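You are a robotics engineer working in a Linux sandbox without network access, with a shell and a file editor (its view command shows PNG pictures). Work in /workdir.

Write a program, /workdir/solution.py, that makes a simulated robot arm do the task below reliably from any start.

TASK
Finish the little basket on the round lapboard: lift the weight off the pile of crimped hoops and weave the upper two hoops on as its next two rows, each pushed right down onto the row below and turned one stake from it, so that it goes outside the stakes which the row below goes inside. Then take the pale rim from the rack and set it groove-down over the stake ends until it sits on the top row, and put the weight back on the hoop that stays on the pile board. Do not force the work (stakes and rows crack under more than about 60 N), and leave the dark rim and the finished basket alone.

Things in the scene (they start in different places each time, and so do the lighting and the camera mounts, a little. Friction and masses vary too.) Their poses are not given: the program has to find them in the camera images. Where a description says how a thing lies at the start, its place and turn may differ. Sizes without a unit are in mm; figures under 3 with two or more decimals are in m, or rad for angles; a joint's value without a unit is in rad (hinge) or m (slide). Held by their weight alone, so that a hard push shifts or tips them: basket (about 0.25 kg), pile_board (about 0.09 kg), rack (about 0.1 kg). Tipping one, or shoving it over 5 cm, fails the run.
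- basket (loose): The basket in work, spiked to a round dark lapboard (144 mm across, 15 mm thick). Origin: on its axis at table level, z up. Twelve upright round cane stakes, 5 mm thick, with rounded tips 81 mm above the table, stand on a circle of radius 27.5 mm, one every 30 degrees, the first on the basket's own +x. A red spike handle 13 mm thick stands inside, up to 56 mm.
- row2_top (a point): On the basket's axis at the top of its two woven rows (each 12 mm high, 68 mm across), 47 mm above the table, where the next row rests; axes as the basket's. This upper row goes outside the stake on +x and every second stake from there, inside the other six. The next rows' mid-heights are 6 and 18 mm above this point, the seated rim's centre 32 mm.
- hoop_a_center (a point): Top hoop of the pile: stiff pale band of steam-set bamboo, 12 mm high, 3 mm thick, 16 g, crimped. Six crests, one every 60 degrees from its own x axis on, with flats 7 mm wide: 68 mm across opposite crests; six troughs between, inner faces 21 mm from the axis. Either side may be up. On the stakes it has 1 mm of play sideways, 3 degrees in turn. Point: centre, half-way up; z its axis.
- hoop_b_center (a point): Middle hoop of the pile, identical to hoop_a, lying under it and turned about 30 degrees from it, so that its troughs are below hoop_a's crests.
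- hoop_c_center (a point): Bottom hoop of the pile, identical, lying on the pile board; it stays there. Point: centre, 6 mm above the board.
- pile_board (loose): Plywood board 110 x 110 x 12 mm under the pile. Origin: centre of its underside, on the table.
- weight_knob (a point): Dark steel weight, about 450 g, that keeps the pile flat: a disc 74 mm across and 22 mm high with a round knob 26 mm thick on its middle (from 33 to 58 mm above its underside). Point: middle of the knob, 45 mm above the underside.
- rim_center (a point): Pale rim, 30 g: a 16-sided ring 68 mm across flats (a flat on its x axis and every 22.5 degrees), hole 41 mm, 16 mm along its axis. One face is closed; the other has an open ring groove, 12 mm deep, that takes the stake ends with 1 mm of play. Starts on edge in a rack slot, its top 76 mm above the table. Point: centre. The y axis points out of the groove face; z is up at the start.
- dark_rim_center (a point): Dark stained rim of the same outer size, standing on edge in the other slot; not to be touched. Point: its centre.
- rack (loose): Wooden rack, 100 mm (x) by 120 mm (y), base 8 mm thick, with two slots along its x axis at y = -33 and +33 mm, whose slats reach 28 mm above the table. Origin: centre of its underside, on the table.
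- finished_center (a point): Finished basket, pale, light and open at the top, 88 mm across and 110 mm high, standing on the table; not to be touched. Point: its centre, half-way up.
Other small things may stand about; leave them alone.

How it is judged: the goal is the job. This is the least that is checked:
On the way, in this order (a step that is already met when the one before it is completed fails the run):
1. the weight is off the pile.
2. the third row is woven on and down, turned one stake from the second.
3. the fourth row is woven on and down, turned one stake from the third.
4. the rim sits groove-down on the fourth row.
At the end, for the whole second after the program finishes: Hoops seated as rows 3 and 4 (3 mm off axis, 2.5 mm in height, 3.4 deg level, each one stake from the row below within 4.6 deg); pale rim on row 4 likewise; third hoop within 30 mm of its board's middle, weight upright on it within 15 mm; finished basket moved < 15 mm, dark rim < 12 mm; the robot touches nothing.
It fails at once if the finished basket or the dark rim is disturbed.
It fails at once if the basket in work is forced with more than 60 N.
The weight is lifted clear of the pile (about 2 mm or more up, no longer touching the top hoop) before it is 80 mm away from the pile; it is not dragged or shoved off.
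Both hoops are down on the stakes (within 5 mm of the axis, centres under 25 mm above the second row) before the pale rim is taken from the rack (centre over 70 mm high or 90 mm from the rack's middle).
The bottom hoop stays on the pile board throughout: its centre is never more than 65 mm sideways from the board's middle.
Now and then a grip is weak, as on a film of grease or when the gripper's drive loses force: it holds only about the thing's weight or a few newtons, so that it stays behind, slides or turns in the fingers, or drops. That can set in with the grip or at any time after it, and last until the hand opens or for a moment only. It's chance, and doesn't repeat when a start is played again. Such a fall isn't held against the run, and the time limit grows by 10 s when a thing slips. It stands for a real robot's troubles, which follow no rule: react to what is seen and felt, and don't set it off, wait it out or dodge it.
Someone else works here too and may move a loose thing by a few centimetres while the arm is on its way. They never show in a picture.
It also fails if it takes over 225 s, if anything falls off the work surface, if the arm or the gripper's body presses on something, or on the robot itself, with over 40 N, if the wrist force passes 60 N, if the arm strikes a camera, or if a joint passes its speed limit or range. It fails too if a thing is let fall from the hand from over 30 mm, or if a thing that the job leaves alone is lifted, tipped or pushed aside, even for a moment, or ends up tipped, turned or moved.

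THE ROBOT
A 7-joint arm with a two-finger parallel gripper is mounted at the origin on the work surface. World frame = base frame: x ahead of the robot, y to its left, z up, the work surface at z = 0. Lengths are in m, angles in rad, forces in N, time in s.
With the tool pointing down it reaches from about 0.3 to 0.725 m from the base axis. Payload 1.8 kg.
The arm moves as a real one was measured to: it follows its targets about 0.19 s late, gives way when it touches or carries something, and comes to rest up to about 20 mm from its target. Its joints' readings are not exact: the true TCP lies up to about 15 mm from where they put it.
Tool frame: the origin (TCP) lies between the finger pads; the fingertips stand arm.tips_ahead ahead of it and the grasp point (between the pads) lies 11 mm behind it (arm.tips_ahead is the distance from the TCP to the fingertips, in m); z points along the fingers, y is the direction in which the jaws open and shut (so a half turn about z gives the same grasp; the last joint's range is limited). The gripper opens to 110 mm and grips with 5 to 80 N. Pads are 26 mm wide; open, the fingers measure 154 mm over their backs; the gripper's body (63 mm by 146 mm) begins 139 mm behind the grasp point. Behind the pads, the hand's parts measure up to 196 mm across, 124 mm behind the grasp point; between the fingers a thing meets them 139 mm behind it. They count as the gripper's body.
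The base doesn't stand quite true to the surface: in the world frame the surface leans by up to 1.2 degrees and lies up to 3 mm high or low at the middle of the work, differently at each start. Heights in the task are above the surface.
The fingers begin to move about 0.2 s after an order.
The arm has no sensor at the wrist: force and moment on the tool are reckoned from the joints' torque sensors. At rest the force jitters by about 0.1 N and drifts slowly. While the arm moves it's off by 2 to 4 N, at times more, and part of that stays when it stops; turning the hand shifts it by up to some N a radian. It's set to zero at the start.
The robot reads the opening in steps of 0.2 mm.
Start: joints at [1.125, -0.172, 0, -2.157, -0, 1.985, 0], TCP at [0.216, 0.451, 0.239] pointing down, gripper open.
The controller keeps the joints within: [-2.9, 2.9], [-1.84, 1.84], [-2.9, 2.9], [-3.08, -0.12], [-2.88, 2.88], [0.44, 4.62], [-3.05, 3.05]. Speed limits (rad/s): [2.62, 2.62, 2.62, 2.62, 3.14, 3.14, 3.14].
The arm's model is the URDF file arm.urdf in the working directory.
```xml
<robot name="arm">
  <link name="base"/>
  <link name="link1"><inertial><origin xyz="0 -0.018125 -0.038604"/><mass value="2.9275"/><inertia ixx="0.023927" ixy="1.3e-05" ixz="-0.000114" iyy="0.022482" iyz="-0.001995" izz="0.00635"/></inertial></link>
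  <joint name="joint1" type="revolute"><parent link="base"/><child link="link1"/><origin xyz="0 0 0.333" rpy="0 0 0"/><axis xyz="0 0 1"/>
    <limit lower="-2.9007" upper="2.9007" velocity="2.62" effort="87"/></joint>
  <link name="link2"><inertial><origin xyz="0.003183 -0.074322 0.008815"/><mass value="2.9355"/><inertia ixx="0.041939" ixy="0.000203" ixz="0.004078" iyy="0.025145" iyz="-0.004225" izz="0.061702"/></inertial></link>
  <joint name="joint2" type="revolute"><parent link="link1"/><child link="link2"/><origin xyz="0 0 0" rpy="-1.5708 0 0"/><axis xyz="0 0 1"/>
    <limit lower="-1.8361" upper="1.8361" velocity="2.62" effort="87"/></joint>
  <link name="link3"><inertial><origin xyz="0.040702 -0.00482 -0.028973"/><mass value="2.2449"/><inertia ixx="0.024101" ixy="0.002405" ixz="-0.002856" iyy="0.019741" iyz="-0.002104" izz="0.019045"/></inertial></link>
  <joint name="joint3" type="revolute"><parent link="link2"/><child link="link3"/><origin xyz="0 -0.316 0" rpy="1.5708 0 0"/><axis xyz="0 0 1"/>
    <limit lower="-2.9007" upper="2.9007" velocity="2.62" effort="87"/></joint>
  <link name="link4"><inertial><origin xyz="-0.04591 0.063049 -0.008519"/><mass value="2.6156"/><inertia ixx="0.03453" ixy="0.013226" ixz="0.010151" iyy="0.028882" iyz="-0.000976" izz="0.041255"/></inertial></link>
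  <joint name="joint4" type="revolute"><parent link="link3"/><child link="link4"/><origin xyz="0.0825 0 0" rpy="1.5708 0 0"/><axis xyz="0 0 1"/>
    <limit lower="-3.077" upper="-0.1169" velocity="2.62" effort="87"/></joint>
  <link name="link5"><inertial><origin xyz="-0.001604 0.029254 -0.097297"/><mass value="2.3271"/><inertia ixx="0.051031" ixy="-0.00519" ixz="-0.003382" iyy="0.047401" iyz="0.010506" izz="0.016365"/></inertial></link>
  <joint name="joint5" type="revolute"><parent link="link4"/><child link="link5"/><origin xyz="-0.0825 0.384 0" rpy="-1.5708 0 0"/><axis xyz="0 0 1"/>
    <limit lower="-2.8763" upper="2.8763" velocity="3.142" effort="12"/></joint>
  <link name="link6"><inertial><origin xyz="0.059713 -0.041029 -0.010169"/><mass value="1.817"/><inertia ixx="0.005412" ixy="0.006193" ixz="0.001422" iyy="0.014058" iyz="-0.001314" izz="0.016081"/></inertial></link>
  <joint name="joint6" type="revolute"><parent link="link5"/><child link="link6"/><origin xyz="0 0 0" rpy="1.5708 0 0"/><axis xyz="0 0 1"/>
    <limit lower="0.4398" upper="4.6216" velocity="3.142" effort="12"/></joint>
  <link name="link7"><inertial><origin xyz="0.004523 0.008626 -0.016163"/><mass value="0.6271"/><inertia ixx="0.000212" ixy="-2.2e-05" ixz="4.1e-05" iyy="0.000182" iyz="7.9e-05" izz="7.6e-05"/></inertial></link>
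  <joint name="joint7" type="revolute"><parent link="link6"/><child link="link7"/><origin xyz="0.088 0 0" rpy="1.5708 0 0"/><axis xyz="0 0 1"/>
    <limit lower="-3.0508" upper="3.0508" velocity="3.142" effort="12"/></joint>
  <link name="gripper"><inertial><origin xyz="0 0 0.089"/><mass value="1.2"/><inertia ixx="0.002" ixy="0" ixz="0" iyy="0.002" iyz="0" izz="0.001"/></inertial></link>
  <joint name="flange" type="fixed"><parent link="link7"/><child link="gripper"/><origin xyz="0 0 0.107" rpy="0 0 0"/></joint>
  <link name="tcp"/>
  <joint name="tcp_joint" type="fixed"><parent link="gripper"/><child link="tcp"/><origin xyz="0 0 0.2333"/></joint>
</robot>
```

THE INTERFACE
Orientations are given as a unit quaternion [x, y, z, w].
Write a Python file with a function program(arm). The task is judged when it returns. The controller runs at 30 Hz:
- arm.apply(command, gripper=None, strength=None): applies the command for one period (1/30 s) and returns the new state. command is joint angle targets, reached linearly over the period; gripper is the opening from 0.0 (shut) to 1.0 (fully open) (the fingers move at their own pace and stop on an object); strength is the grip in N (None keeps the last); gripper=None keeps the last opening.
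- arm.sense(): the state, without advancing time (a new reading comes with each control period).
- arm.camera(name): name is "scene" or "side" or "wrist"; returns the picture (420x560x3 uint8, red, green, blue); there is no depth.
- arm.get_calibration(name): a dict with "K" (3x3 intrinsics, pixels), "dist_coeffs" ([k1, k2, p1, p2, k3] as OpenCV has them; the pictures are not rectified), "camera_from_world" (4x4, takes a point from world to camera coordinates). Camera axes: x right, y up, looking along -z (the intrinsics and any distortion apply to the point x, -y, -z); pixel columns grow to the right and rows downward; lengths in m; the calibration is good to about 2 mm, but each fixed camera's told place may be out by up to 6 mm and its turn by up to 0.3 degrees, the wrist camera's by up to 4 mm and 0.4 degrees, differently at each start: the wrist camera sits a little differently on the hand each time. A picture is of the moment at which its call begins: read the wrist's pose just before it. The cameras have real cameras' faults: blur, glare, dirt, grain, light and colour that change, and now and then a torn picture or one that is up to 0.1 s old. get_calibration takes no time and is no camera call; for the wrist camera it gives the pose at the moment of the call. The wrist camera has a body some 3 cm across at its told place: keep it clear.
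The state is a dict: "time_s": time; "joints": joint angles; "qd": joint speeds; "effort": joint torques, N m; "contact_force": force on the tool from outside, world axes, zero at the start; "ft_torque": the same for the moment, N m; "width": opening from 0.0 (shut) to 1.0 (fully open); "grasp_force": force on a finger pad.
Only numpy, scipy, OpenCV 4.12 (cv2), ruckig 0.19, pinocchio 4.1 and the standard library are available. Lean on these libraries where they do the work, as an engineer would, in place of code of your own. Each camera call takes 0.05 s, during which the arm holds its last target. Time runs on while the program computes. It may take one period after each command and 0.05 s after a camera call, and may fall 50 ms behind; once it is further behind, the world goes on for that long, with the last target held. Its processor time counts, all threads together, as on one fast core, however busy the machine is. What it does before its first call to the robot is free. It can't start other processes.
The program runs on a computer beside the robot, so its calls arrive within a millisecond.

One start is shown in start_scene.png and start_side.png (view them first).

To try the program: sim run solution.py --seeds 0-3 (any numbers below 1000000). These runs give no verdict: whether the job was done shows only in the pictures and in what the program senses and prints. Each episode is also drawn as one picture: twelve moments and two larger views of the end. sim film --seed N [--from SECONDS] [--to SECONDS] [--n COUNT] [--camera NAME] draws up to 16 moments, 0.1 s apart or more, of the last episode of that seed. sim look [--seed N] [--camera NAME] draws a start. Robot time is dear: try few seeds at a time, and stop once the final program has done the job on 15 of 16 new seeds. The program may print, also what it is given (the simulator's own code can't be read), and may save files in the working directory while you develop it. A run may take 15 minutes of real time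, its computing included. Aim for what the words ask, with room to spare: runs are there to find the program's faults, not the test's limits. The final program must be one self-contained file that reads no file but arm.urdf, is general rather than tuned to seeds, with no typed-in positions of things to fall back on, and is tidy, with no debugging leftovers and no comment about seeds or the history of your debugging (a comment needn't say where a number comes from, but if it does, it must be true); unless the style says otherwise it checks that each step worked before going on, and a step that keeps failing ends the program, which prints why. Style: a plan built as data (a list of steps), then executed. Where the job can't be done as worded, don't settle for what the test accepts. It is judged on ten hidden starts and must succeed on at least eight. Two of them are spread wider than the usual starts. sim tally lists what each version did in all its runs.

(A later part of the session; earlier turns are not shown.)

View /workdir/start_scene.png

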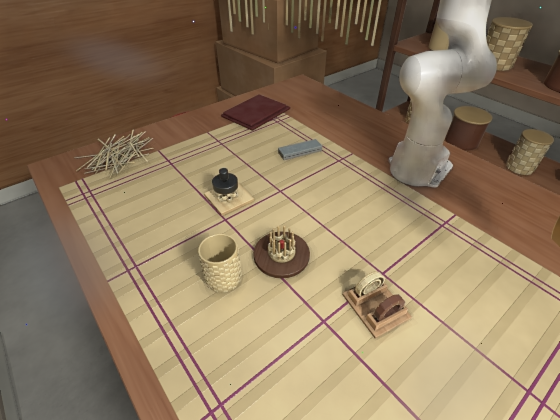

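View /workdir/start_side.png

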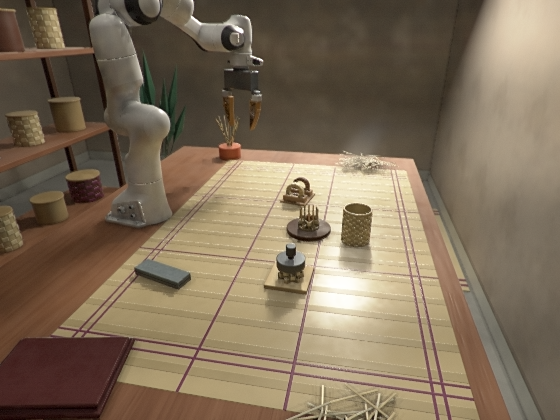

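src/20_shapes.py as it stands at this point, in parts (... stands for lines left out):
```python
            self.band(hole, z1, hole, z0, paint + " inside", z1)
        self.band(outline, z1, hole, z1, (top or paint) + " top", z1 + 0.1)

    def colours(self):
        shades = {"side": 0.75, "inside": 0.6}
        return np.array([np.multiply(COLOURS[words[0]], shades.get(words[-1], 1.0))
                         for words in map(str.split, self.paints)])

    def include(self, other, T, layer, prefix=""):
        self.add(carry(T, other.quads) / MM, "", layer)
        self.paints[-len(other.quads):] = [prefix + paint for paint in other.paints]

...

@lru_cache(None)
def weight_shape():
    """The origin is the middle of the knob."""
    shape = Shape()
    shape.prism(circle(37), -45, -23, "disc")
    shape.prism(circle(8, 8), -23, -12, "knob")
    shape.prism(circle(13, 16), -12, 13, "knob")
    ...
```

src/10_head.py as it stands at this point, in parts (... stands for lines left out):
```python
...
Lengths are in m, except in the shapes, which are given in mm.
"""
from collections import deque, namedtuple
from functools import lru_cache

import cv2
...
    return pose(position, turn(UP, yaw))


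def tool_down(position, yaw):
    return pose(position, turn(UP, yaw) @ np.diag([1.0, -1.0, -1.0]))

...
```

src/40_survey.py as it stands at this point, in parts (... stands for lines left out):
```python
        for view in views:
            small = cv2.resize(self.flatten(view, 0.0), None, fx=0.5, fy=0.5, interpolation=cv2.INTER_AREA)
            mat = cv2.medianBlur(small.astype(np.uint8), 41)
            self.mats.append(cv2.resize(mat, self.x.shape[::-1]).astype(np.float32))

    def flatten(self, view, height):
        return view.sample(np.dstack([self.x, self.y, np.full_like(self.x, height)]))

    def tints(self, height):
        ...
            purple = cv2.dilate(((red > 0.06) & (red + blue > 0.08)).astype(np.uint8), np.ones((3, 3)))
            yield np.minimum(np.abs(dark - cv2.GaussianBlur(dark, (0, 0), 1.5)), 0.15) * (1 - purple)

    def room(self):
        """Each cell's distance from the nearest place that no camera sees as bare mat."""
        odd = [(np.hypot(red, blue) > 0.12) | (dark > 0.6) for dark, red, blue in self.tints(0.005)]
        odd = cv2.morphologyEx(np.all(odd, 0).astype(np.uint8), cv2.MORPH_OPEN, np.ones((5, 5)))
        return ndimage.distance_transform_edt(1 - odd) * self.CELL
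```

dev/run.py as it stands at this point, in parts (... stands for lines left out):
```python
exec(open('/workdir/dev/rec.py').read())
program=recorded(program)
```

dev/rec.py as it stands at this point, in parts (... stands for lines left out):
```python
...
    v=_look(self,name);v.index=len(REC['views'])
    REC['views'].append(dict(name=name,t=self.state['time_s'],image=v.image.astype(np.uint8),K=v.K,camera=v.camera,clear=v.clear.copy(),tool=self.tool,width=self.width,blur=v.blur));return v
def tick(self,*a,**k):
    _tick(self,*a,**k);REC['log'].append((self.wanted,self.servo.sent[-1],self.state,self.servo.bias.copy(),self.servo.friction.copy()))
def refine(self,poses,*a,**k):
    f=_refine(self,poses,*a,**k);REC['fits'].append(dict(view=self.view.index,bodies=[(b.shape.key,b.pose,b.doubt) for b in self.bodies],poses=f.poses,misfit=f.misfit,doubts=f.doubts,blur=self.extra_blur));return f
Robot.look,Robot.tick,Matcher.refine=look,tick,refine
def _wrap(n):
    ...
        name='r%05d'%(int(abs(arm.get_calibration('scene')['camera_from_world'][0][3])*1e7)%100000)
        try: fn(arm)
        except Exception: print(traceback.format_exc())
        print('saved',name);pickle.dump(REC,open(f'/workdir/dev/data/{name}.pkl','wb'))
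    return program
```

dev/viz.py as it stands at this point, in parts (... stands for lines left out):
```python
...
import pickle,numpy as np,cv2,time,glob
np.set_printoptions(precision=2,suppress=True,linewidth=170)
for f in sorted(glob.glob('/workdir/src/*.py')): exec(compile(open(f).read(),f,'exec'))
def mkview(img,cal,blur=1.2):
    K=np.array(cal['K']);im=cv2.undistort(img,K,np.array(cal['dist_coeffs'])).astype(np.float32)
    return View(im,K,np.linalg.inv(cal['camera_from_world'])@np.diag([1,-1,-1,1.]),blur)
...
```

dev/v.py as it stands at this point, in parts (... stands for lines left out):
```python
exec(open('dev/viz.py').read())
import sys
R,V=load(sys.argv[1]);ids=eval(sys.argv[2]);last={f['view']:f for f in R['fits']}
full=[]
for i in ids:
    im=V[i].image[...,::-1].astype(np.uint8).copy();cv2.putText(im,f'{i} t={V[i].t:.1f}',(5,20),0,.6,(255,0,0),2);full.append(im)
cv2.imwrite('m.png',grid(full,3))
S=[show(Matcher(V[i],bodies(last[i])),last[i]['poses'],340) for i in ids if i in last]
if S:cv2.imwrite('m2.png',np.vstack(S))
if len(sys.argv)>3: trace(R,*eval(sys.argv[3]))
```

```bash
cd /workdir; python - <<'E'
p='/workdir/src/20_shapes.py';s=open(p).read()
s=s.replace('''"""The origin is the middle of the knob."""''','''"""The origin is the middle of the knob.  The disc's rounded edges make it look smaller."""''').replace('circle(37), -45','circle(36.2), -45')
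open(p,'w').write(s)

p='/workdir/src/30_vision.py';s=open(p).read()
s=s.replace('''    def hide(self, points, margin):
        """Leave out the part of the picture that the hull of these points covers."""
        hull = cv2.convexHull(self.project(points).round().astype(np.int32))
        cv2.fillConvexPoly(self.clear, hull, 0)
        cv2.polylines(self.clear, [hull], True, 0, 2 * margin)
''','''    def outline(self, points, margin):
        """The part of the picture that the hull of these points covers."""
        mask = np.zeros_like(self.clear)
        hull = cv2.convexHull(self.project(points).round().astype(np.int32))
        cv2.fillConvexPoly(mask, hull, 1)
        return cv2.polylines(mask, [hull], True, 1, 2 * margin)

    def without(self, points):
        """A copy in which the hull of these points is left out."""
        view = copy(self)
        view.clear = self.clear & (1 - self.outline(points, 2))
        return view

    def shows(self, point, border=20):
        column, row = self.project(point)
        return border < column < self.clear.shape[1] - border and border < row < self.clear.shape[0] - border
''')
s=s.replace('''Body = namedtuple("Body", "shape pose doubt")
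Fit = namedtuple("Fit", "poses misfit doubts")
''','''Body = namedtuple("Body", "shape pose doubt", defaults=[np.zeros(6)])
Fit = namedtuple("Fit", "poses misfit")
''')
s=s.replace('''            corners = view.project(carry(body.pose, body.shape.quads.reshape(-1, 3)))
            hull = cv2.convexHull(corners.round().astype(np.int32))
            cv2.fillConvexPoly(region, hull, 1)
            cv2.polylines(region, [hull], True, 1, 2 * margin)
''','''            region |= view.outline(body.shape.corners(body.pose), margin)
''')
s=s.replace('''        doubts = np.zeros((len(poses), 6))
        doubts[tuple(zip(*free))] = np.sqrt(np.diag(covariance))
''','').replace('.sum()), doubts)','.sum()))')
s=s.replace('''            covariance = np.linalg.inv(J @ J.T / self.PATCH + np.diag(prior))
''','').replace('1.25 * covariance @ (J @ error / self.PATCH - prior * off)','''1.25 * np.linalg.solve(J @ J.T / self.PATCH + np.diag(prior),
                                                              J @ error / self.PATCH - prior * off)''')
s=s.replace('''    def misfit(self, poses):
        """The share of the picture's detail that the drawing cannot explain."""
        basis = self.render(self.draw(poses))
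        rest = self.picture - basis @ self.regress(basis, self.picture, np.ones(len(basis), np.float32))
        return float((rest ** 2).sum() / (self.picture ** 2).sum())
''','''    def explained(self, poses):
        basis = self.render(self.draw(poses))
        return basis @ self.regress(basis, self.picture, np.ones(len(basis), np.float32))

    def misfit(self, poses):
        """The share of the picture's detail that the drawing cannot explain."""
        return float(((self.picture - self.explained(poses)) ** 2).sum() / (self.picture ** 2).sum())
''')
s=s.replace('''    bodies = [Body(shape, T, None) for T in poses]
    whole = View(view.image, view.K, view.camera, view.blur)
    matcher = Matcher(whole, bodies[:1], 4, blur, bodies)
''','''    bodies = [Body(shape, T) for T in poses]
    matcher = Matcher(View(view.image, view.K, view.camera, view.blur), bodies[:1], 4, blur, bodies)
''')
s=s.rstrip()+'''


def locate(view, shape, tries, reach, sigma, ground="mat", least=0.2):
    """Search about the given poses, and fit the likeliest finds.  Returns the best pose."""
    finds = search(view, shape, tries, reach, ground=ground)
    rivals = []
    for match, T in finds:
        if match > max(finds[0][0] - 0.08, least) and all(apart(T[:3, 3], U[:3, 3]) > 0.008 for _, U in rivals):
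            rivals.append(search(view, shape, [T], 0.008, ground=ground)[0])
    if not rivals:
        raise StepFailed(f"nothing that looks right near {tries[0][:2, 3].round(2)}")
    fits = [(match, fit(view, [Body(shape, T, sigma)])) for match, T in rivals[:3]]
    print('   locate', view.index, shape.key[:2], [(round(m, 2), round(f.misfit, 2), P(f.poses[0]).round(1).tolist()) for m, f in fits], file=LOG)  #DEV
    return max(fits, key=lambda item: item[0] - item[1].misfit)[1].poses[0]


def painted_out(view, bodies):
    """A copy of the view with the detail of these bodies taken out, so that what is new stands out."""
    view = copy(view)
    view.image = view.image.copy()
    for body in bodies:
        matcher = Matcher(view, [body])
        (x, y), width = matcher.corner, matcher.size[0]
        view.image[y + matcher.inside // width, x + matcher.inside % width] -= matcher.explained([body.pose])
    return view

'''
open(p,'w').write(s)

p='/workdir/src/20_shapes.py';s=open(p).read()
s=s.replace('''    def colours(self):''','''    def corners(self, T):
        return carry(T, self.quads.reshape(-1, 3))

    def colours(self):''').replace("self.add(carry(T, other.quads) / MM","self.add(carry(T, other.quads) / MM")
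open(p,'w').write(s)

p='/workdir/src/10_head.py';s=open(p).read()
s=s.replace('from functools','from copy import copy\nfrom functools')
s=s.replace('''def tool_down(''','''def turned(T, yaw):
    """T turned about its own z axis."""
    return T @ upright((0, 0, 0), yaw)


def tool_down(''')
open(p,'w').write(s)

p='/workdir/src/40_survey.py';s=open(p).read()
a=s.index('    def room(')
s=s[:a]+'''    def room(self):
        """Each cell's distance from the nearest place that does not look like bare mat."""
        dark, red, blue = next(self.tints(0.005))
        odd = ((np.hypot(red, blue) > 0.12) | (dark > 0.6)).astype(np.uint8)
        odd = cv2.morphologyEx(odd, cv2.MORPH_OPEN, np.ones((5, 5)), borderValue=0)
        return ndimage.distance_transform_edt(1 - odd) * self.CELL

    def room_at(self, point):
        row, column = (round((point[k] - start) / self.CELL) for k, start in ((1, self.y[0, 0]), (0, self.x[0, 0])))
        return self.bare[row, column] if 0 <= row < self.x.shape[0] and 0 <= column < self.x.shape[1] else 0.0

'''
s=s.replace('''.astype(np.float32))

    def flatten''','''.astype(np.float32))
        self.bare = self.room()

    def flatten''')
open(p,'w').write(s)

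p='/workdir/src/50_robot.py';s=open(p).read()
s=s.replace('''        self.held_width, self.emptied_at = None, None
''','''        self.held_width = None      # the opening on the thing in the hand
        self.last_held = None       # the tool's pose when the fingers last had that opening
''')
s=s.replace('''        if self.held_width is not None and self.width < self.held_width - 7 * MM:
            self.held_width, self.emptied_at, self.servo.load = None, self.tool, 0.0
''','''        if self.held_width is not None and self.width > self.held_width - 10 * MM:
            self.last_held = self.tool
        elif self.held_width is not None and self.width < 8 * MM:
            self.held_width, self.servo.load = None, 0.0
            raise Slipped("it slipped out of the fingers")
''')
s=s.replace('''def to_coordinates(''','''class Slipped(StepFailed):
    """The fingers have shut on nothing where they held something."""


def to_coordinates(''')
s=s.replace('''        self.hide_hand(view)
        return view
''','''        for part in self.hand_parts():
            view = view.without(carry(self.tool, part))
        return view
''')
a=s.index('    def hide_hand');b=s.index('    def find_mount')
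s=s[:a]+'''    def hand_parts(self):
        """Corners of the fingers and of the gripper's body, in the tool frame."""
        tip = self.arm.tips_ahead
        profile = [(0, tip), (0.002, tip), (0.014, -0.03), (0.026, -0.08), (0.05, -0.135), (0, -0.135)]
        for side in (-1, 1):
            yield np.array([(x, side * (self.width / 2 + back), z)
                            for back, z in profile for x in (-self.PAD, self.PAD)])
        yield np.array([(x, y, -0.16) for x in (0.033, 0) for y in (-0.12, 0.12)])

'''+s[b:]
s=s.replace('''        tip, told = self.arm.tips_ahead, self.mount
''','''        tip, told, half = self.arm.tips_ahead, self.mount, self.width / 2 + 0.4 * MM
''').replace('(-self.width / 2, self.width / 2)','(-half, half)')
open(p,'w').write(s)

p='/workdir/dev/rec.py';s=open(p).read()
s=s.replace(",doubts=f.doubts","").replace("view=self.view.index","view=getattr(self.view,'index',-1)").replace("REC={","import io\nLOG=io.StringIO()\nREC={")
s=s.replace("print('saved',name);","print('saved',name);open(f'/workdir/dev/data/{name}.txt','w').write(LOG.getvalue());")
s=s.replace("""    _tick(self,*a,**k);REC""","""    try: _tick(self,*a,**k)
    finally: REC""")
open(p,'w').write(s)
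p='/workdir/dev/viz.py';s=open(p).read()
s=s.replace("def mkview","import sys\nLOG=sys.stdout\nfor _n in [n for n in globals() if n.endswith('_shape')]:\n    def _w(fn=globals()[_n],n=_n):\n        def g(*a,**k):\n            s=fn(*a,**k);s.key=(n,a,k);return s\n        return g\n    globals()[_n]=_w()\ndef mkview")
open(p,'w').write(s)
E
cat > src/60_job.py <<'E'

# --------------------------------------------------------------------------- the job

FLIP = np.diag([1.0, -1.0, -1.0])
TURNED_OVER = pose(rotation=np.diag([-1.0, 1.0, -1.0]))
RIM_IN_RACK = pose((0, 0.033, 0), turn((1, 0, 0), np.pi / 2))
HOOP_TURNS = np.arange(-30, 30, 6) * DEG
RING_RADIUS, RING_OPENING = 0.034, 0.094
HALF_HEIGHT = {"hoop": 0.006, "rim": 0.008}

# How far each thing reaches sideways from its origin, and up from it.
EXTENTS = {"basket": (0.075, 0.006), "pile": (0.08, 0.006), "rack": (0.08, 0.034), "finished": (0.06, 0.07),
           "weight": (0.04, 0.013), "rim": (0.04, 0.02), "hoop": (0.04, 0.02)}


def ring_shape(name):
    return hoop_shape() if name == "hoop" else rim_shape(False)


def depth_below(name, T):
    """How far the lowest point of a hoop or the rim is below its centre."""
    return RING_RADIUS * np.sin(tilt_of(T)) + HALF_HEIGHT[name] * abs(T[2, 2])


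def distance_to_run(point, a, b):
    run = (b - a)[:2]
    share = np.clip((point - a)[:2] @ run / (run @ run + 1e-9), 0, 1)
    return apart(point, a[:2] + share * run)


def shows_groove(view, rim):
    """Whether the face of the rim that is towards the camera has the groove."""
    side = np.sign((view.camera[:3, 3] - rim[:3, 3]) @ rim[:3, 2])
    top = np.arctan2(rim[2, 1], rim[2, 0])
    spread = 180 if abs(rim[2, 2]) > 0.7 else 105
    radii, angles = np.meshgrid(np.arange(19.5, 36), top + np.arange(-spread, spread, 7.5) * DEG)
    points = np.dstack([radii * np.cos(angles), radii * np.sin(angles), np.full_like(radii, 8 * side)]) * MM
    light = np.log(view.sample(carry(rim, points)).mean(2) + 10).mean(0)
    groove = light[7:10].mean()
    contrast = min(light[1:5].max(), light[12:16].max()) - groove
    inner_lip = light[2:5].max() - max(light[0], groove)
    print('   groove', view.index, round(contrast, 2), round(inner_lip, 2), ((light - groove) * 100).round().astype(int), file=LOG)  #DEV
    return contrast > 0.1 and inner_lip > 0.02


class Job:
    def __init__(self, arm, kinematics):
        self.robot = Robot(arm, kinematics)
        self.survey = None
        self.at = {}                # the last known pose of each thing; "pile" is its top hoop
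        self.level = np.eye(3)      # the lean of the table
        self.held = None            # the name of the thing in the hand
        self.grip = None            # its pose in the tool frame
        self.rows, self.piled, self.racked = 2, 3, True
        self.weight_fell = False
        self.groove = None          # the direction in which the racked rim's groove opens
        self.touch_offset = 0.0     # how much higher than measured the last row was felt to be
        self.jams = 0

    # ---- places and moves

    @property
    def normal(self):
        return self.level[:, 2]

    def flat(self, position, yaw=0.0):
        return pose(position, self.level @ turn(UP, yaw))

    def down(self, position, yaw=None, period=None, lean=0.0):
        """The tool square to the table, or leant to point towards `yaw`.  Of the turns that
        differ by `period` it has the one that is easiest on the wrist."""
        easy = np.arctan2(position[1], position[0]) / 2
        yaw = easy if yaw is None else easy + wrap(yaw - easy, period) if period else yaw
        return pose(position, self.level @ turn(UP, yaw) @ turn((0, 1, 0), -lean) @ FLIP)

    def table_height(self, spot):
        """Where the arm will find the table, judged from the things measured nearby."""
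        heights = {"basket": STAKE_TIPS, "rack": RACKED_RIM, "pile": 0.006 + 0.012 * self.piled}
        known = [(self.at[name][:3, 3], height) for name, height in heights.items() if name in self.at]
        return np.average([point[2] - height for point, height in known],
                          weights=[(apart(spot, point) + 0.02) ** -2 for point, _ in known])

    def obstacles(self, but=None):
        """(centre, radius, top) of everything that is not in the hand."""
        return [(T[:3, 3], EXTENTS[name][0], T[2, 3] + EXTENTS[name][1])
                for name, T in self.at.items() if name not in (self.held, but)]

    def rise(self, height, speed=0.3):
        self.robot.move(shifted(self.robot.aim, height * self.normal), speed=speed, within=0.01)

    def travel(self, goal, **how):
        """Up, across and down to the goal, no higher than the things on the way need."""
        start = self.robot.aim
        if self.held == "weight":
            hang, width = 0.05, 0.055
        else:
            hang, width = 0.01 + (depth_below(self.held, start @ self.grip) - 0.004 if self.held else 0), 0.08
        height = max([top + hang + 0.018 for centre, radius, top in self.obstacles()
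                      if distance_to_run(centre, start[:3, 3], goal[:3, 3]) < radius + width]
                     + [self.table_height(goal[:3, 3]) + hang + 0.045])
        corners = [shifted(T, (height - T[2, 3]) * UP) for T in (start, goal) if T[2, 3] < height - 3 * MM]
        self.robot.move(*corners, goal, **how)

    def free_spots(self, near, clearance):
        """Bare places within easy reach; first those that are near and not behind anything."""
        x, y, bare = (grid[::4, ::4] for grid in (self.survey.x, self.survey.y, self.survey.bare))
        free = (bare > clearance - 0.015) & (np.abs(np.hypot(x, y) - 0.5) < 0.14) & (x > 0.28) & (np.abs(y) < 0.42)
        for centre, radius, _ in self.obstacles():
            free &= np.hypot(x - centre[0], y - centre[1]) > radius + clearance
        here = self.robot.aim[:3, 3]
        others = [(centre, radius) for centre, radius, _ in self.obstacles() if apart(centre, here) > 0.02]

        def cost(spot):
            return apart(spot, near) + sum(max(0, min(radius + 0.04, apart(centre, here))
                                               - distance_to_run(centre, here[:2], spot)) for centre, radius in others) * 4

        return [np.r_[spot, self.table_height(spot)] for spot in sorted(np.c_[x[free], y[free]], key=cost)]

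    def room_for(self, tool):
        """Whether a leaning hand, its camera and the wrist stay clear of everything."""
        for back, aside, half_width, half_depth in ((0.04, 0, 0.06, 0.015), (0.08, 0, 0.075, 0.015),
                                                    (0.14, 0, 0.1, 0.03), (0.21, 0, 0.08, 0.03),
                                                    (0.21, 0.08, 0.03, 0.025), (0.28, 0, 0.06, 0.06),
                                                    (0.35, 0, 0.08, 0.08)):
            point = carry(tool, np.array([aside, 0, -back]))
            underside = point[2] - half_depth
            room = self.survey.room_at(point)
            if np.hypot(*point[:2]) < 0.27 or room == 0 and abs(point[1]) > 0.5:
                return False
            clutter = room < half_width and all(apart(point, c) > r + half_width + 0.04 for c, r, _ in self.obstacles())
            if clutter and underside < self.table_height(point) + 0.06:
                return False
            if any(apart(point, centre) < radius + half_width + 0.01 and underside < top + 0.025
                   for centre, radius, top in self.obstacles("rim")):
                return False
        return True

    # ---- measuring

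    def measure_basket(self, view):
        """Its place from the lapboard; then, from the top row, which stakes that goes outside."""
        shape, known = basket_shape(self.rows), self.at["basket"]
        T = search(view, shape, [known], 0.075)[0][1]
        match, T = search(view, shape, [T], 0.01)[0]
        if match < 0.3:
            raise StepFailed("the basket is not where it was")
        T = Matcher(view, [Body(shape, T, doubt(8, 6, 0.5, 0))], 6, 2.0).refine([T], 3).poses[0]
        core = Matcher(view, [Body(shape, T)], focus=[self.core(T)])
        tries = [turned(T, angle) for angle in np.arange(-30, 30, 5) * DEG]
        misfits = [core.misfit([U]) for U in tries]
        T = fit(view, [Body(shape, tries[np.argmin(misfits)], doubt(8, 6, 1, 5))]).poses[0]
        odds = core.misfit([turned(T, 30 * DEG)]) - core.misfit([T])
        print('   basket', view.index, self.rows, round(match, 2), P(T), 'odds', round(odds, 3), file=LOG)  #DEV
        if odds < 0.03 and abs(wrap(yaw_of(T) - yaw_of(known), 60 * DEG)) > 25 * DEG or odds < -0.03:
            T = turned(T, 30 * DEG)
        self.at["basket"] = T
        return T

    @staticmethod
    def core(basket):
        """The rows and stakes, as a part of the picture to attend to."""
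        return Body(hoop_shape(3), basket @ upright((0, 0, -0.006)))

    def measure_pile(self, view):
        tries = [turned(self.at["pile"], angle) for angle in HOOP_TURNS]
        self.at["pile"] = locate(view, hoop_shape(self.piled), tries, 0.075, doubt(8, 4, 0, 5), "board")
        return self.at["pile"]

    def measure_board(self, view, guess, turns):
        view = view.without(self.core(self.at["pile"]).shape.corners(guess @ upright((0, 0, 0.03))))
        return locate(view, board_shape(), [turned(guess, angle) for angle in turns], 0.06, doubt(8, 0, 0, 5), least=0.1)

    def measure_weight(self, view):
        guess = self.at["weight"]
        if not self.weight_fell:
            return locate(view, weight_shape(), [guess], 0.075, doubt(8, 8, 0, 0), least=0.3)
        base = self.table_height(guess[:3, 3]) + 0.045
        tries = [self.flat((*guess[:2, 3], base + height)) for height in (0, 0.012, 0.024, 0.048)]
        T = locate(view, weight_shape(), tries, 0.12, doubt(8, 12, 0, 0), least=0.3)
        if T[2, 3] > base + 0.004:
            T = fit(view, [Body(weight_shape(), T, doubt(10, 8, 10, 0))]).poses[0]
        return T

    def measure_rack(self, view, turns=np.arange(-24, 25, 8) * DEG, rises=(0,)):
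        tries = [turned(shifted(self.at["rack"], rise * UP), angle) for rise in rises for angle in turns]
        T = locate(view, rack_shape(), tries, 0.07, doubt(8, 8, 0, 5), least=0.15)
        crowns = np.array([[(x, y, 0.031) for x in np.linspace(-0.012, 0.012, 7)] for y in (0.033, -0.033)])
        pale, dark = view.sample(carry(T, crowns)).mean(1)
        self.at["rack"] = T if pale[1] ** 2 / pale[0] > dark[1] ** 2 / dark[0] else turned(T, np.pi)
        return self.at["rack"]

    def scenery(self, view):
        """The known things in this view, fitted to it."""
        shapes = {"basket": basket_shape(self.rows), "pile": hoop_shape(self.piled),
                  "rack": rack_shape(self.racked), "weight": weight_shape()}
        bodies = []
        for name, shape in shapes.items():
            if view.shows(self.at[name][:3, 3]):
                try:
                    T = search(view, shape, [self.at[name]], 0.008, ground="board" if name == "pile" else "mat")[0][1]
                    T = Matcher(view, [Body(shape, T, doubt(2, 1, 0, 1))]).refine([T], 3).poses[0]
                except StepFailed:
                    continue
                bodies.append(Body(shape, T))
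        return bodies

    def on_bare_table(self, name, T):
        return all(apart(T[:3, 3], centre) > radius + 0.025 for centre, radius, _ in self.obstacles(name))

    def best_ring(self, view, name, tries, reach):
        """The likeliest place of a loose hoop or rim, as (score, pose), from lists of poses to try."""
        shape = ring_shape(name)
        finds = sorted((find for poses in tries for find in search(view, shape, poses, reach)), key=lambda f: -f[0])
        rivals = []
        for match, T in finds:
            if len(rivals) < 4 and match > finds[0][0] - 0.1 and all(
                    apart(T[:3, 3], U[:3, 3]) > 0.012 or abs(T[:3, 2] @ U[:3, 2]) < 0.95 for U in rivals):
                rivals.append(T)
        scored = []
        for T in rivals:
            sigma = doubt(5, 8, 8, 6 if name == "hoop" or tilt_of(T) > 20 * DEG else 0)
            if self.on_bare_table(name, T):
                if tilt_of(T) < 45 * DEG:
                    T, sigma = self.flat(T[:3, 3], yaw_of(T)), sigma * (1, 1, 0, 0, 0, 1)
                height = self.table_height(T[:3, 3]) + depth_below(name, T)
                T, sigma = pose(view.on_level(view.project(T[:3, 3]), height), T[:3, :3]), sigma * (1, 1, 0.3, 1, 1, 1)
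            try:
                found = fit(view, [Body(shape, search(view, shape, [T], 0.006)[0][1], sigma)])
            except StepFailed:
                continue
            match = search(view, shape, found.poses, 0.002)[0][0]
            print('     ring', view.index, round(match, 2), round(found.misfit, 2), P(T), P(found.poses[0]), file=LOG)  #DEV
            scored.append((match + 1 - found.misfit, found.poses[0]))
        return max(scored, key=lambda item: item[0], default=(0, None))

    def find_ring(self, name):
        """Look for a hoop or the rim that was laid down or has fallen, first where it was last."""
        last = self.at[name][:3, 3]
        turns = HOOP_TURNS[::2] if name == "hoop" else [0]
        around = [last + 0.13 * heading(angle) for angle in np.arange(6) * 60 * DEG]
        best = (0, None)
        for spot in [last] + around + [self.at[thing][:3, 3] for thing in ("pile", "rack", "basket")]:
            table = self.table_height(spot)
            tool = self.down((*spot[:2], table + 0.14))
            tool = shifted(tool, -0.06 * tool[:3, 0])
            if not 0.3 < np.hypot(*tool[:2, 3]) < 0.7:
                continue
            self.travel(tool, within=0.01)
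            view = self.robot.look()
            view = painted_out(view, self.scenery(view))
            tops = [top - table for centre, radius, top in self.obstacles(name) if apart(centre, spot) < radius + 0.12]
            heights = table + HALF_HEIGHT[name] + np.arange(0, min(max(tops, default=0), STAKE_TIPS) + 0.01, 0.02)
            level = [[self.flat((*spot[:2], z), angle) for angle in turns] for z in heights]
            best = max(best, self.best_ring(view, name, level, 0.11), key=lambda item: item[0])
            if best[0] < 1.0 or not self.on_bare_table(name, best[1]):
                tilted = [[nudged(self.flat((*spot[:2], z), angle), np.r_[0, 0, 0, tilt * DEG * heading(way)])
                           for angle in turns[::2] for way in np.arange(0, 180 if tilt == 90 else 360, 30) * DEG]
                          for tilt in ((25, 50, 90) if tops else (90,)) for z in heights[1::2] if tilt < 90 or z < table + 0.04
                          ] if tops else []
                tilted.append([nudged(self.flat((*spot[:2], table + RING_RADIUS)), np.r_[0, 0, 0, np.pi / 2 * heading(way)])
                               for way in np.arange(0, 180, 15) * DEG])
                best = max(best, self.best_ring(view, name, tilted, 0.11), key=lambda item: item[0])
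            if best[0] > 0.75:
                self.at[name] = best[1]
                return best[1]
        raise StepFailed(f"the {name} is nowhere to be seen")

    def measure_ring(self, view, name):
        """A closer look at a loose hoop or rim; the rim's z axis is put on its closed side."""
        guess, raw = self.at[name], view
        view = painted_out(view, self.scenery(view))
        score, T = self.best_ring(view, name, [[turned(guess, a) for a in (HOOP_TURNS if name == "hoop" else [0])]], 0.05)
        if score < 0.6:
            raise StepFailed(f"the {name} is not where it was")
        if (view.camera[:3, 3] - T[:3, 3]) @ T[:3, 2] < 0:
            T = T @ TURNED_OVER
        return T @ TURNED_OVER if name == "rim" and shows_groove(raw, T) else T

    def is_seated(self, view, name):
        """Whether the part looks more like seated than like lying on the stakes' tips or missing."""
        bare = basket_shape(self.rows)
        done = basket_shape(self.rows + 1) if name == "hoop" else basket_shape(4, True)
        T = search(view, done, [self.at["basket"]], 0.02)[0][1]
        sigma, core, misfits = doubt(3, 2, 0.5, 3 if name == "hoop" else 0), [self.core(T)], []
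        for bodies in ([Body(done, T, sigma)], [Body(bare, T, sigma)],
                       [Body(bare, T, sigma), Body(ring_shape(name), self.on_stakes(T, HALF_HEIGHT[name]), doubt(1.5, 0, 0, 0))]):
            misfits.append(Matcher(view, bodies, focus=core).misfit(fit(view, bodies).poses))
        print('   seated', view.index, np.round(misfits, 2), file=LOG)  #DEV
        return misfits[0] < min(*misfits[1:], 0.45)

    # ---- taking and leaving

    def approach(self, name, measure, tool_for, above):
        """Hover over a thing until a look from there confirms its place.  `measure(view)` gives
        its pose, `tool_for(pose)` that of the tool; `above` lifts the fingertips clear of it."""
        robot = self.robot
        robot.opening = robot.OPENING
        for _ in range(5):
            hover = shifted(tool_for(self.at[name]), above * self.normal)
            (robot.move if apart(hover[:3, 3], robot.aim[:3, 3]) < 0.015 else self.travel)(hover)
            self.at[name] = measure(robot.look())
            off = difference(shifted(tool_for(self.at[name]), above * self.normal), robot.tool)
            if np.linalg.norm(off * [1, 1, 0.5, 0.02, 0.02, 0.02]) < 6 * MM:
                return self.at[name]
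        raise StepFailed(f"the {name} does not stay in one place")

    def grasp(self, name, T, tool, above, opening, widths, strength, to_table=False):
        """Come down from `above` to the tool pose and shut the fingers on the thing at T.
        With `to_table`, that pose is taken to be 2 mm above where the fingertips touch."""
        robot = self.robot
        robot.opening = opening
        robot.move(shifted(tool, (above - 0.008) * self.normal), within=MM)
        way = tool[:3, 3] - robot.aim[:3, 3] - to_table * 0.022 * self.normal
        if robot.push(way, 3.5, 0.025 if to_table else 0.04):
            short = (robot.tool[:3, 3] - tool[:3, 3]) @ self.normal
            print('   short', round(short * 1e3, 1), file=LOG)  #DEV
            robot.relax(2 * MM)
            if short > (0.011 if to_table else 0.007):
                self.rise(above)
                raise StepFailed(f"the fingers met something on the way down to the {name}")
            T = shifted(T, to_table * (short + 2 * MM) * self.normal)
        robot.wait(0.1)
        robot.set_fingers(0, strength)
        print('   grasp', name, round(robot.width * 1e3, 1), round(robot.state['time_s'], 1), P(np.linalg.inv(robot.tool) @ T), file=LOG)  #DEV
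        if not widths[0] < robot.width < widths[1]:
            robot.set_fingers(opening)
            self.rise(above)
            raise StepFailed(f"the fingers did not shut on the {name}")
        self.held, robot.held_width, robot.last_held = name, robot.width, robot.tool
        self.grip = np.linalg.inv(robot.tool) @ T
        self.grip[1, 3] = 0
        self.at[name], self.jams = T, 0

    def holding_at(self, T):
        """The tool's pose for the held thing to be at T."""
        return T @ np.linalg.inv(self.grip)

    def release(self, opening, rise):
        robot = self.robot
        self.at[self.held], self.held = robot.tool @ self.grip, None
        robot.servo.load, robot.held_width = 0.0, None
        robot.relax()
        robot.set_fingers(opening)
        self.rise(rise)
        robot.opening = robot.OPENING

    def set_down(self, force, opening):
        """Lower the held thing until it rests on something, and let go."""
        if not self.robot.push(-0.07 * self.normal, force, 0.035):
            raise StepFailed(f"the {self.held} found nothing to rest on")
        self.release(opening, 0.05)

    def after_slip(self):
        """Note where the thing was last held, and get the hand out of the way."""
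        name, self.held = self.held, None
        self.at[name] = self.robot.last_held @ self.grip
        self.weight_fell |= name == "weight"
        self.robot.wait(0.4)
        self.rise(0.04)
        self.robot.set_fingers(self.robot.OPENING)

    def take_weight(self):
        def tool_for(T):
            tool = self.down(T[:3, 3] - 0.004 * T[:3, 2])
            return nudged(tool, np.r_[0, 0, 0, np.cross(self.normal, T[:3, 2])])

        if self.weight_fell:
            spot = self.at["weight"][:3, 3]
            self.travel(self.down((*spot[:2], self.table_height(spot) + 0.16)), within=0.01)
            self.at["weight"] = self.measure_weight(self.robot.look())
        T = self.approach("weight", self.measure_weight, tool_for, 0.043)
        if "pile" not in self.at:
            self.at["pile"] = shifted(T, -0.051 * self.normal)
        self.grasp("weight", T, tool_for(T), 0.043, 0.07, (0.015, 0.028), 60)
        self.robot.servo.load, self.weight_fell = 4.4, False
        self.rise(0.032, speed=0.12)

    def take_loose(self, name):
        """Pick up a hoop or the rim wherever it lies.  True if it is held fit to go on the stakes."""
        robot, others = self.robot, self.obstacles(name)

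        def is_level(T):
            return abs(T[:3, 2] @ self.normal) > np.cos(14 * DEG)

        def room_for_fingers(tool):
            tips = [carry(tool, np.array([0, side * RING_OPENING / 2, 0])) for side in (-1, 1)]
            return min([0.02] + [apart(tip, centre) - radius for tip in tips for centre, radius, top in others
                                 if top > tip[2] - 0.02])

        def tool_for(T):
            if not is_level(T):
                return self.down(T[:3, 3], np.arctan2(T[1, 2], T[0, 2]), np.pi)
            centre = T[:3, 3] + (0.01 - HALF_HEIGHT[name]) * self.normal
            first = yaw_of(self.down(centre, yaw_of(T) + 30 * DEG if name == "hoop" else None, 60 * DEG))
            tools = [self.down(centre, first + angle * DEG) for angle in (0, 60, -60)]
            return max(tools, key=lambda tool: round(room_for_fingers(tool), 2))

        above = depth_below(name, self.at[name]) + 0.026
        T = self.approach(name, lambda view: self.measure_ring(view, name), tool_for, above)
        tool, to_table = tool_for(T), is_level(T) and self.on_bare_table(name, T)
        if name == "rim" and T[2, 2] < 0 and to_table:
            tool = self.leaning_grasp(tool, above)
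        self.grasp(name, T, tool, above, RING_OPENING, (0.05, 0.071), 25, to_table)
        self.rise(0.03, speed=0.15)
        return is_level(T) and T[2, 2] > 0 and (name == "rim" or robot.width > 0.06)

    def leaning_grasp(self, upright_tool, above):
        """A grasp on the rim lying groove-up, from which it can be stood on edge."""
        for angle in (0, 30, -30, 60, -60, 90, -90, 120, -120):
            tool = self.down(upright_tool[:3, 3] + 0.005 * UP, yaw_of(upright_tool) + angle * DEG, lean=-30 * DEG)
            if self.room_for(tool) and self.robot.plan_path([shifted(tool, above * UP), shifted(tool, -0.025 * UP)]):
                self.robot.move(shifted(tool, above * UP))
                return tool
        return upright_tool

    def lay_down(self):
        """Leave the held hoop or rim on a bare place, leaning the hand to turn its top side up."""
        robot, name = self.robot, self.held
        top = self.grip[:3, 2] * (-1 if name == "hoop" and self.grip[2, 2] > 0 else 1)
        needed = np.arctan2(top[0], -top[2])
        lean = np.clip(needed, -60 * DEG, 60 * DEG) if 30 * DEG < abs(needed) < 165 * DEG else 0.0
        for spot in self.free_spots(robot.aim[:3, 3], 0.085)[::2]:
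            radial = np.arctan2(spot[1], spot[0])
            yaws = radial + np.array([-120, -90, -60, 60, 90, 120] if lean else [0]) * DEG
            for yaw in sorted(yaws, key=lambda a: abs(wrap(a - yaw_of(robot.aim), 2 * np.pi))):
                tool = self.down(spot, yaw, lean=lean)
                tool = shifted(tool, depth_below(name, tool @ self.grip) * UP)
                if lean and not self.room_for(tool):
                    continue
                above, low = self.down(spot + 0.09 * UP, yaw), shifted(tool, 0.024 * UP)
                if robot.plan_path([above, low, shifted(tool, -0.02 * UP)]):
                    print('   lay', spot * 1e3, round(yaw / DEG), round(lean / DEG), file=LOG)  #DEV
                    self.travel(above, within=0.02)
                    robot.move(low, within=4 * MM)
                    self.set_down(3, 0.1)
                    robot.move(self.down(spot + 0.11 * UP, yaw), within=0.05)
                    return
        raise StepFailed(f"there is no room to lay the {name} down")

    def fetch(self, name):
        """Get a loose hoop or rim into the hand, level and the right way up.
        False if it turns out to be seated on the basket already."""
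        for _ in range(5):
            if apart(self.at[name][:3, 3], self.at["basket"][:3, 3]) < 0.04:
                self.travel(self.down(self.at["basket"][:3, 3] + 0.05 * UP))
                if self.is_seated(self.robot.look(), name):
                    return False
            self.find_ring(name)
            if self.take_loose(name):
                return True
            self.lay_down()
        raise StepFailed(f"the {name} will not lie the right way up")

    # ---- onto the stakes

    def on_stakes(self, basket, height, sixths=0):
        """The pose of the next row's centre, `height` above the stakes' tips."""
        return basket @ upright((0, 0, height), (self.rows + 1 + 2 * sixths) * 30 * DEG)

    def over_stakes(self, gap):
        """The tool's pose for the held part to be in line with the stakes, `gap` above them."""
        basket, height = self.at["basket"], HALF_HEIGHT[self.held] + gap
        tool = self.holding_at(self.on_stakes(basket, height))
        sixths = round(wrap(self.placing_yaw - yaw_of(tool), 2 * np.pi) / (60 * DEG))
        return self.holding_at(self.on_stakes(basket, height, sixths))

    def fit_with_basket(self, view, basket_doubt, held_doubt):
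        tool = self.robot.tool
        held_doubt = held_doubt * (1, 1, 1, 1, 1, self.held == "hoop")
        found = fit(view, [Body(basket_shape(self.rows), self.at["basket"], basket_doubt),
                           Body(ring_shape(self.held), tool @ self.grip, held_doubt)])
        self.at["basket"], self.grip = found.poses[0], np.linalg.inv(tool) @ found.poses[1]
        print('   both', view.index, P(found.poses[0]), P(self.grip), 'rel', P(np.linalg.inv(found.poses[0]) @ found.poses[1]), round(found.misfit, 2), file=LOG)  #DEV

    def follow_slip(self, view):
        """Find out whether the held part has slid or tipped between the fingers."""
        shape, tool = ring_shape(self.held), self.robot.tool
        basket, held = Body(basket_shape(self.rows), self.at["basket"]), tool @ self.grip
        tries = [nudged(held, np.r_[slide * tool[:3, 2], tip * DEG * tool[:3, 1]])
                 for slide in (0, 0.004, 0.008) for tip in (0, -12, 12, -24, 24, -40, 40)]
        matcher = Matcher(view, [basket, Body(shape, held)], focus=[Body(shape, T) for T in tries])
        misfits = np.array([matcher.misfit([basket.pose, T]) for T in tries])
        print('   slip?', misfits.argmin(), round(misfits[0], 2), round(misfits.min(), 2), file=LOG)  #DEV
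        if misfits.min() < misfits[0] - 0.05:
            self.grip = np.linalg.inv(tool) @ tries[misfits.argmin()]

    def line_up(self):
        """Bring the held part into line with the stakes, just above their tips."""
        robot, shape = self.robot, ring_shape(self.held)
        self.placing_yaw = yaw_of(self.down(self.at["basket"][:3, 3]))
        for _ in range(3):
            tool = self.over_stakes(0.02)
            self.placing_yaw = yaw_of(tool)
            self.travel(shifted(tool, -0.068 * self.flat((0, 0, 0), yaw_of(tool))[:3, 0]))
            view = robot.look()
            self.measure_basket(view.without(shape.corners(robot.tool @ self.grip)))
            self.follow_slip(view)
            self.fit_with_basket(view, doubt(1, 1, 0.3, 1), doubt(3, 2, 2, 2))
            if self.grip[2, 2] > -np.cos(18 * DEG):
                self.lay_down()
                raise StepFailed("it tipped between the fingers")
            for _ in range(4):
                robot.move(self.over_stakes(0.007), within=0.5 * MM)
                view = robot.look()
                seen = search(view.without(shape.corners(robot.tool @ self.grip)), basket_shape(self.rows),
                              [self.at["basket"]], 0.06)[0][1]
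                if apart(seen[:3, 3], self.at["basket"][:3, 3]) > 6 * MM:
                    self.at["basket"] = seen
                    break
                self.fit_with_basket(view, doubt(2, 0.7, 0.2, 0.5), doubt(1, 1, 0.7, 1))
                off = difference(robot.tool, self.over_stakes(0.007))
                if np.hypot(*off[:2]) < 1.6 * MM and abs(off[5]) < 2 * DEG:
                    return robot.move(self.over_stakes(0.004), within=0.35 * MM)
        raise StepFailed(f"the {self.held} cannot be brought into line with the stakes")

    def put_on_stakes(self, name):
        """Slide the held part down the stakes, feel that it sits on the top row, and look."""
        robot = self.robot
        if self.jams >= 2:
            self.lay_down()
            raise StepFailed(f"the {name} needs a new grip")
        self.line_up()
        seat = 0.012 * self.rows - 0.058 + HALF_HEIGHT[name]
        print('   start', P(np.linalg.inv(self.at["basket"]) @ robot.tool @ self.grip), file=LOG)  #DEV
        robot.push(-(HALF_HEIGHT[name] + 0.004 - seat + 0.028) * self.at["basket"][:3, 2], 8, 0.022)
        high = (np.linalg.inv(self.at["basket"]) @ robot.tool @ self.grip)[2, 3] - seat
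        print('   end', P(np.linalg.inv(self.at["basket"]) @ robot.tool @ self.grip), 'high', round(high * 1e3, 1), round(robot.state['time_s'], 1), file=LOG)  #DEV
        if high - self.touch_offset > 4.5 * MM:
            self.jams += 1
            robot.relax()
            self.rise(0.02 - seat - high + HALF_HEIGHT[name], speed=0.05)
            raise StepFailed(f"the {name} stuck {high / MM:.0f} mm too high")
        self.touch_offset = np.clip(high / 2, -1.5 * MM, 1.5 * MM)
        self.release(RING_OPENING, 0.05 - seat)
        robot.wait(0.2)
        if not self.is_seated(robot.look(), name):
            raise StepFailed(f"the {name} does not look seated")

    # ---- the steps

    def look_around(self):
        robot = self.robot
        if not self.at:
            self.survey = Survey([robot.look(name) for name in ("scene", "side")])
            self.at = dict(zip(("weight", "basket", "rack", "finished"), self.survey.find_all()))
        tool = self.down(self.at["basket"][:3, 3] + 0.07 * UP)
        self.travel(shifted(tool, -0.05 * tool[:3, 0]))
        if not robot.find_mount(robot.look()):
            robot.move(turned(robot.aim, 25 * DEG))
            if not robot.find_mount(robot.look()):
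                print("the fingers are not clear in the wrist camera; its told place is used")
        print('   mount', (robot.mount - np.linalg.inv(robot.tool) @ robot.told_camera('wrist'))[:3, 3] * 1e3, file=LOG)  #DEV
        self.measure_basket(robot.look())
        self.travel(self.down(self.at["basket"][:3, 3] + 0.04 * UP))
        T = self.measure_basket(robot.look())
        self.level = turned(T, -yaw_of(T))[:3, :3]
        for name in ("weight", "rack"):
            self.at[name] = self.flat(self.at[name][:3, 3], yaw_of(self.at[name]))

    def weight_off(self):
        if self.held is None:
            self.take_weight()
        pile, basket = self.at["pile"][:3, 3], self.at["basket"][:3, 3]
        spots = self.free_spots(pile + 0.3 * (pile - basket) - (0.04, 0, 0), 0.085)
        if not spots:
            raise StepFailed("there is no room for the weight")
        yaw = yaw_of(self.robot.aim @ self.grip)
        self.travel(self.holding_at(self.flat(spots[0] + 0.073 * UP, yaw)), speed=0.2)
        self.set_down(6.5, 0.08)
        self.at["weight"] = self.flat(spots[0] + 0.045 * UP)

    def weave(self, row):
        if "hoop" not in self.at:
            def tool_for(T):
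                return self.down(T[:3, 3], yaw_of(T) + 30 * DEG, 60 * DEG)

            T = self.approach("pile", self.measure_pile, tool_for, 0.032)
            self.grasp("hoop", T, tool_for(T), 0.032, RING_OPENING, (0.059, 0.07), 25)
            self.piled, self.at["pile"] = self.piled - 1, T @ upright((0, 0, -0.012), 30 * DEG)
            self.rise(0.025)
        if self.held or self.fetch("hoop"):
            self.put_on_stakes("hoop")
        self.rows = row
        del self.at["hoop"]

    def find_groove(self):
        """Look at the racked rim from the side to see which of its faces is open."""
        robot, rack = self.robot, self.at["rack"]
        self.travel(self.down(rack[:3, 3] + 0.085 * UP, yaw_of(rack), np.pi), within=5 * MM)
        turns = np.r_[np.arange(-30, 31, 10), np.arange(150, 211, 10)] * DEG
        rack = self.measure_rack(robot.look(), turns, (-0.007, 0.007))
        rim = rack @ RIM_IN_RACK
        inward = rim[:3, 2] * np.sign(rim[:3, 2] @ (self.at["basket"] - rim)[:3, 3])
        tool = self.down(rim[:3, 3] + 0.21 * inward + 0.1 * UP, yaw_of(rack), np.pi)
        self.travel(shifted(tool, -0.06 * tool[:3, 0]), within=5 * MM)
        view = robot.look()
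        rim = locate(view, rack_shape(), [rack], 0.012, doubt(4, 3, 0, 2), least=0.1) @ RIM_IN_RACK
        self.groove = inward if shows_groove(view, rim) else -inward

    def rim_from_rack(self):
        robot = self.robot

        def rim_in(rack):
            T = rack @ RIM_IN_RACK
            return T @ TURNED_OVER if T[:3, 2] @ self.groove > 0 else T

        def tool_for(T):
            """With the camera on the closed side, if the wrist turns that far."""
            yaw = np.arctan2(T[1, 2], T[0, 2])
            if abs(wrap(yaw - np.arctan2(T[1, 3], T[0, 3]), 2 * np.pi)) > 158 * DEG:
                yaw += np.pi
            return self.down(T[:3, 3], yaw)

        if self.groove is None:
            self.find_groove()
        if self.held is None and not self.racked:
            self.travel(self.down(self.at["rack"][:3, 3] + 0.085 * UP, yaw_of(self.at["rack"]), np.pi))
            view = robot.look()
            T = locate(view, rack_shape(False), [self.at["rack"]], 0.012, doubt(4, 3, 0, 2), least=0.1)
            slot = [Body(rim_shape(), rim_in(T))]
            full, empty = (Matcher(view, [Body(rack_shape(pale), T)], focus=slot).misfit([T]) for pale in (True, False))
            print('   slot', round(full, 2), round(empty, 2), file=LOG)  #DEV
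            if full > empty - 0.15:
                return
            self.racked = True
        if self.held is None:
            self.at["rim"] = rim_in(self.at["rack"])
            T = self.approach("rim", lambda view: rim_in(self.measure_rack(view)), tool_for, 0.056)
            self.grasp("rim", T, tool_for(T), 0.056, RING_OPENING, (0.059, 0.07), 30)
            self.racked = False
            self.rise(0.035, speed=0.1)
        self.lay_down()

    def rim_on(self):
        if self.held and self.grip[2, 2] > -0.9:
            self.lay_down()
        if self.held or self.fetch("rim"):
            self.put_on_stakes("rim")
        del self.at["rim"]

    def weight_back(self):
        robot = self.robot
        if self.held is None:
            self.take_weight()

        def over_hoop():
            tool = self.down(self.at["pile"][:3, 3])
            return self.holding_at(self.flat(self.at["pile"][:3, 3] + 0.079 * UP, yaw_of(tool @ self.grip)))

        def look():
            return robot.look().without(weight_shape().corners(robot.tool @ self.grip))

        for _ in range(2):
            tool = over_hoop()
            self.travel(shifted(tool, -0.075 * self.flat((0, 0, 0), yaw_of(tool))[:3, 0]), speed=0.2)
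            view = look()
            hoop = self.measure_pile(view)
            board = self.measure_board(view, shifted(hoop, -0.006 * UP), np.arange(0, 90, 10) * DEG)
            robot.move(over_hoop(), speed=0.15, within=MM)
            if apart(self.measure_board(look(), board, [0])[:3, 3], board[:3, 3]) < 0.01:
                break
        self.set_down(6.5, 0.08)
        self.at["weight"] = self.flat(hoop[:3, 3] + 0.051 * UP)
        view = robot.look()
        weight = self.at["weight"] = self.measure_weight(view)
        moved = self.measure_board(view.without(weight_shape().corners(weight)), board, [0])[:3, 3] - board[:3, 3]
        off = weight[:3, 3] - hoop[:3, 3] - moved - 0.051 * self.normal
        print('   final', off * 1e3, moved * 1e3, (hoop - board)[:2, 3] * 1e3, file=LOG)  #DEV
        if np.hypot(*off[:2]) > 0.011 or abs(off[2]) > 0.009:
            self.weight_fell = True
            raise StepFailed("the weight is not on the middle of the hoop")


Step = namedtuple("Step", "name action arguments", defaults=[()])

PLAN = [
    Step("find the things", Job.look_around),
    Step("lift the weight off the pile", Job.weight_off),
    Step("weave the third row", Job.weave, (3,)),
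    Step("weave the fourth row", Job.weave, (4,)),
    Step("take the pale rim from the rack and lay it down", Job.rim_from_rack),
    Step("set the rim on the stakes", Job.rim_on),
    Step("put the weight back", Job.weight_back),
]
TRIES = 6


def carry_out(job, step):
    for _ in range(TRIES):
        try:
            if job.held and job.robot.held_width is None:
                job.after_slip()
            step.action(job, *step.arguments)
            return True
        except StepFailed as why:
            print(f"{job.robot.state['time_s']:5.1f} s  {step.name}: {why}")
            print(f"{job.robot.state['time_s']:5.1f} s  {step.name}: {why}", file=LOG)  #DEV
    return False


def program(arm):
    job = Job(arm, Kinematics())
    for step in PLAN:
        if not carry_out(job, step):
            print(f"giving up after {TRIES} tries: {step.name}")
            return
        print(f"{job.robot.state['time_s']:5.1f} s  done: {step.name}")
E
python - <<'E'
p='/workdir/src/50_robot.py';s=open(p).read()
s=s.replace('''            raise StepFailed("the fingers are not clear in the wrist camera")
        self.mount = shifted(told, step)
''','''            return False
        self.mount = shifted(told, step)
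        return True
''').replace('fall where seen."""','fall where seen.\n        False if the edges are not clear enough."""')
open(p,'w').write(s)
E
time sim run dev/run.py --seeds 1,4,6,7 ; ls -t dev/data | head -8
```

```text
seed 1: ran (15.0 s, 1.38 s of it while the program computed)
  peaks (forces smoothed over 0.04 s; joint_speed as a share of its limit): {'wrist_N': 5.54, 'joint_speed': 0.22}
  printed:
      6.4 s  done: find the things
    Traceback (most recent call last):
      File "<string>", line 28, in program
      File "all", line 1636, in program
      File "all", line 1625, in carry_out
      File "all", line 1496, in weight_off
      File "all", line 1049, in free_spots
      File "all", line 1046, in cost
      File "all", line 1047, in <genexpr>
      File "all", line 959, in distance_to_run
    ValueError: operands could not be broadcast together with shapes (3,) (2,) 
    
    saved r49568
seed 4: ran (14.92 s, 1.37 s of it while the program computed)
  peaks (forces smoothed over 0.04 s; joint_speed as a share of its limit): {'wrist_N': 5.55, 'joint_speed': 0.21}
  printed:
      6.4 s  done: find the things
    Traceback (most recent call last):
      File "<string>", line 28, in program
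      File "all", line 1636, in program
      File "all", line 1625, in carry_out
      File "all", line 1496, in weight_off
      File "all", line 1049, in free_spots
      File "all", line 1046, in cost
      File "all", line 1047, in <genexpr>
      File "all", line 959, in distance_to_run
    ValueError: operands could not be broadcast together with shapes (3,) (2,) 
    
    saved r78967
seed 6: ran (15.25 s, 1.23 s of it while the program computed)
  peaks (forces smoothed over 0.04 s; joint_speed as a share of its limit): {'wrist_N': 6.55, 'joint_speed': 0.22}
  printed:
      6.3 s  done: find the things
    Traceback (most recent call last):
      File "<string>", line 28, in program
      File "all", line 1636, in program
      File "all", line 1625, in carry_out
      File "all", line 1496, in weight_off
      File "all", line 1049, in free_spots
      File "all", line 1046, in cost
      File "all", line 1047, in <genexpr>
      File "all", line 959, in distance_to_run
    ValueError: operands could not be broadcast together with shapes (3,) (2,) 
    
    saved r17086
seed 7: ran (14.4 s, 1.45 s of it while the program computed)
  peaks (forces smoothed over 0.04 s; joint_speed as a share of its limit): {'wrist_N': 6.43, 'joint_speed': 0.22}
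  printed:
      5.8 s  done: find the things
    Traceback (most recent call last):
      File "<string>", line 28, in program
      File "all", line 1636, in program
      File "all", line 1625, in carry_out
      File "all", line 1496, in weight_off
      File "all", line 1049, in free_spots
      File "all", line 1046, in cost
      File "all", line 1047, in <genexpr>
      File "all", line 959, in distance_to_run
    ValueError: operands could not be broadcast together with shapes (3,) (2,) 
    
    saved r07703
seed 1 drawn, picture: /workdir/pics/film_29_1.png
seed 4 drawn, picture: /workdir/pics/film_29_4.png
seed 6 drawn, picture: /workdir/pics/film_29_6.png
seed 7 drawn, picture: /workdir/pics/film_29_7.png
4 run
r17086.pkl
r17086.txt
r49568.pkl
r49568.txt
r07703.pkl
r07703.txt
r78967.pkl
r78967.txt

real	0m41.149s
user	0m0.052s
sys	0m0.006s
```

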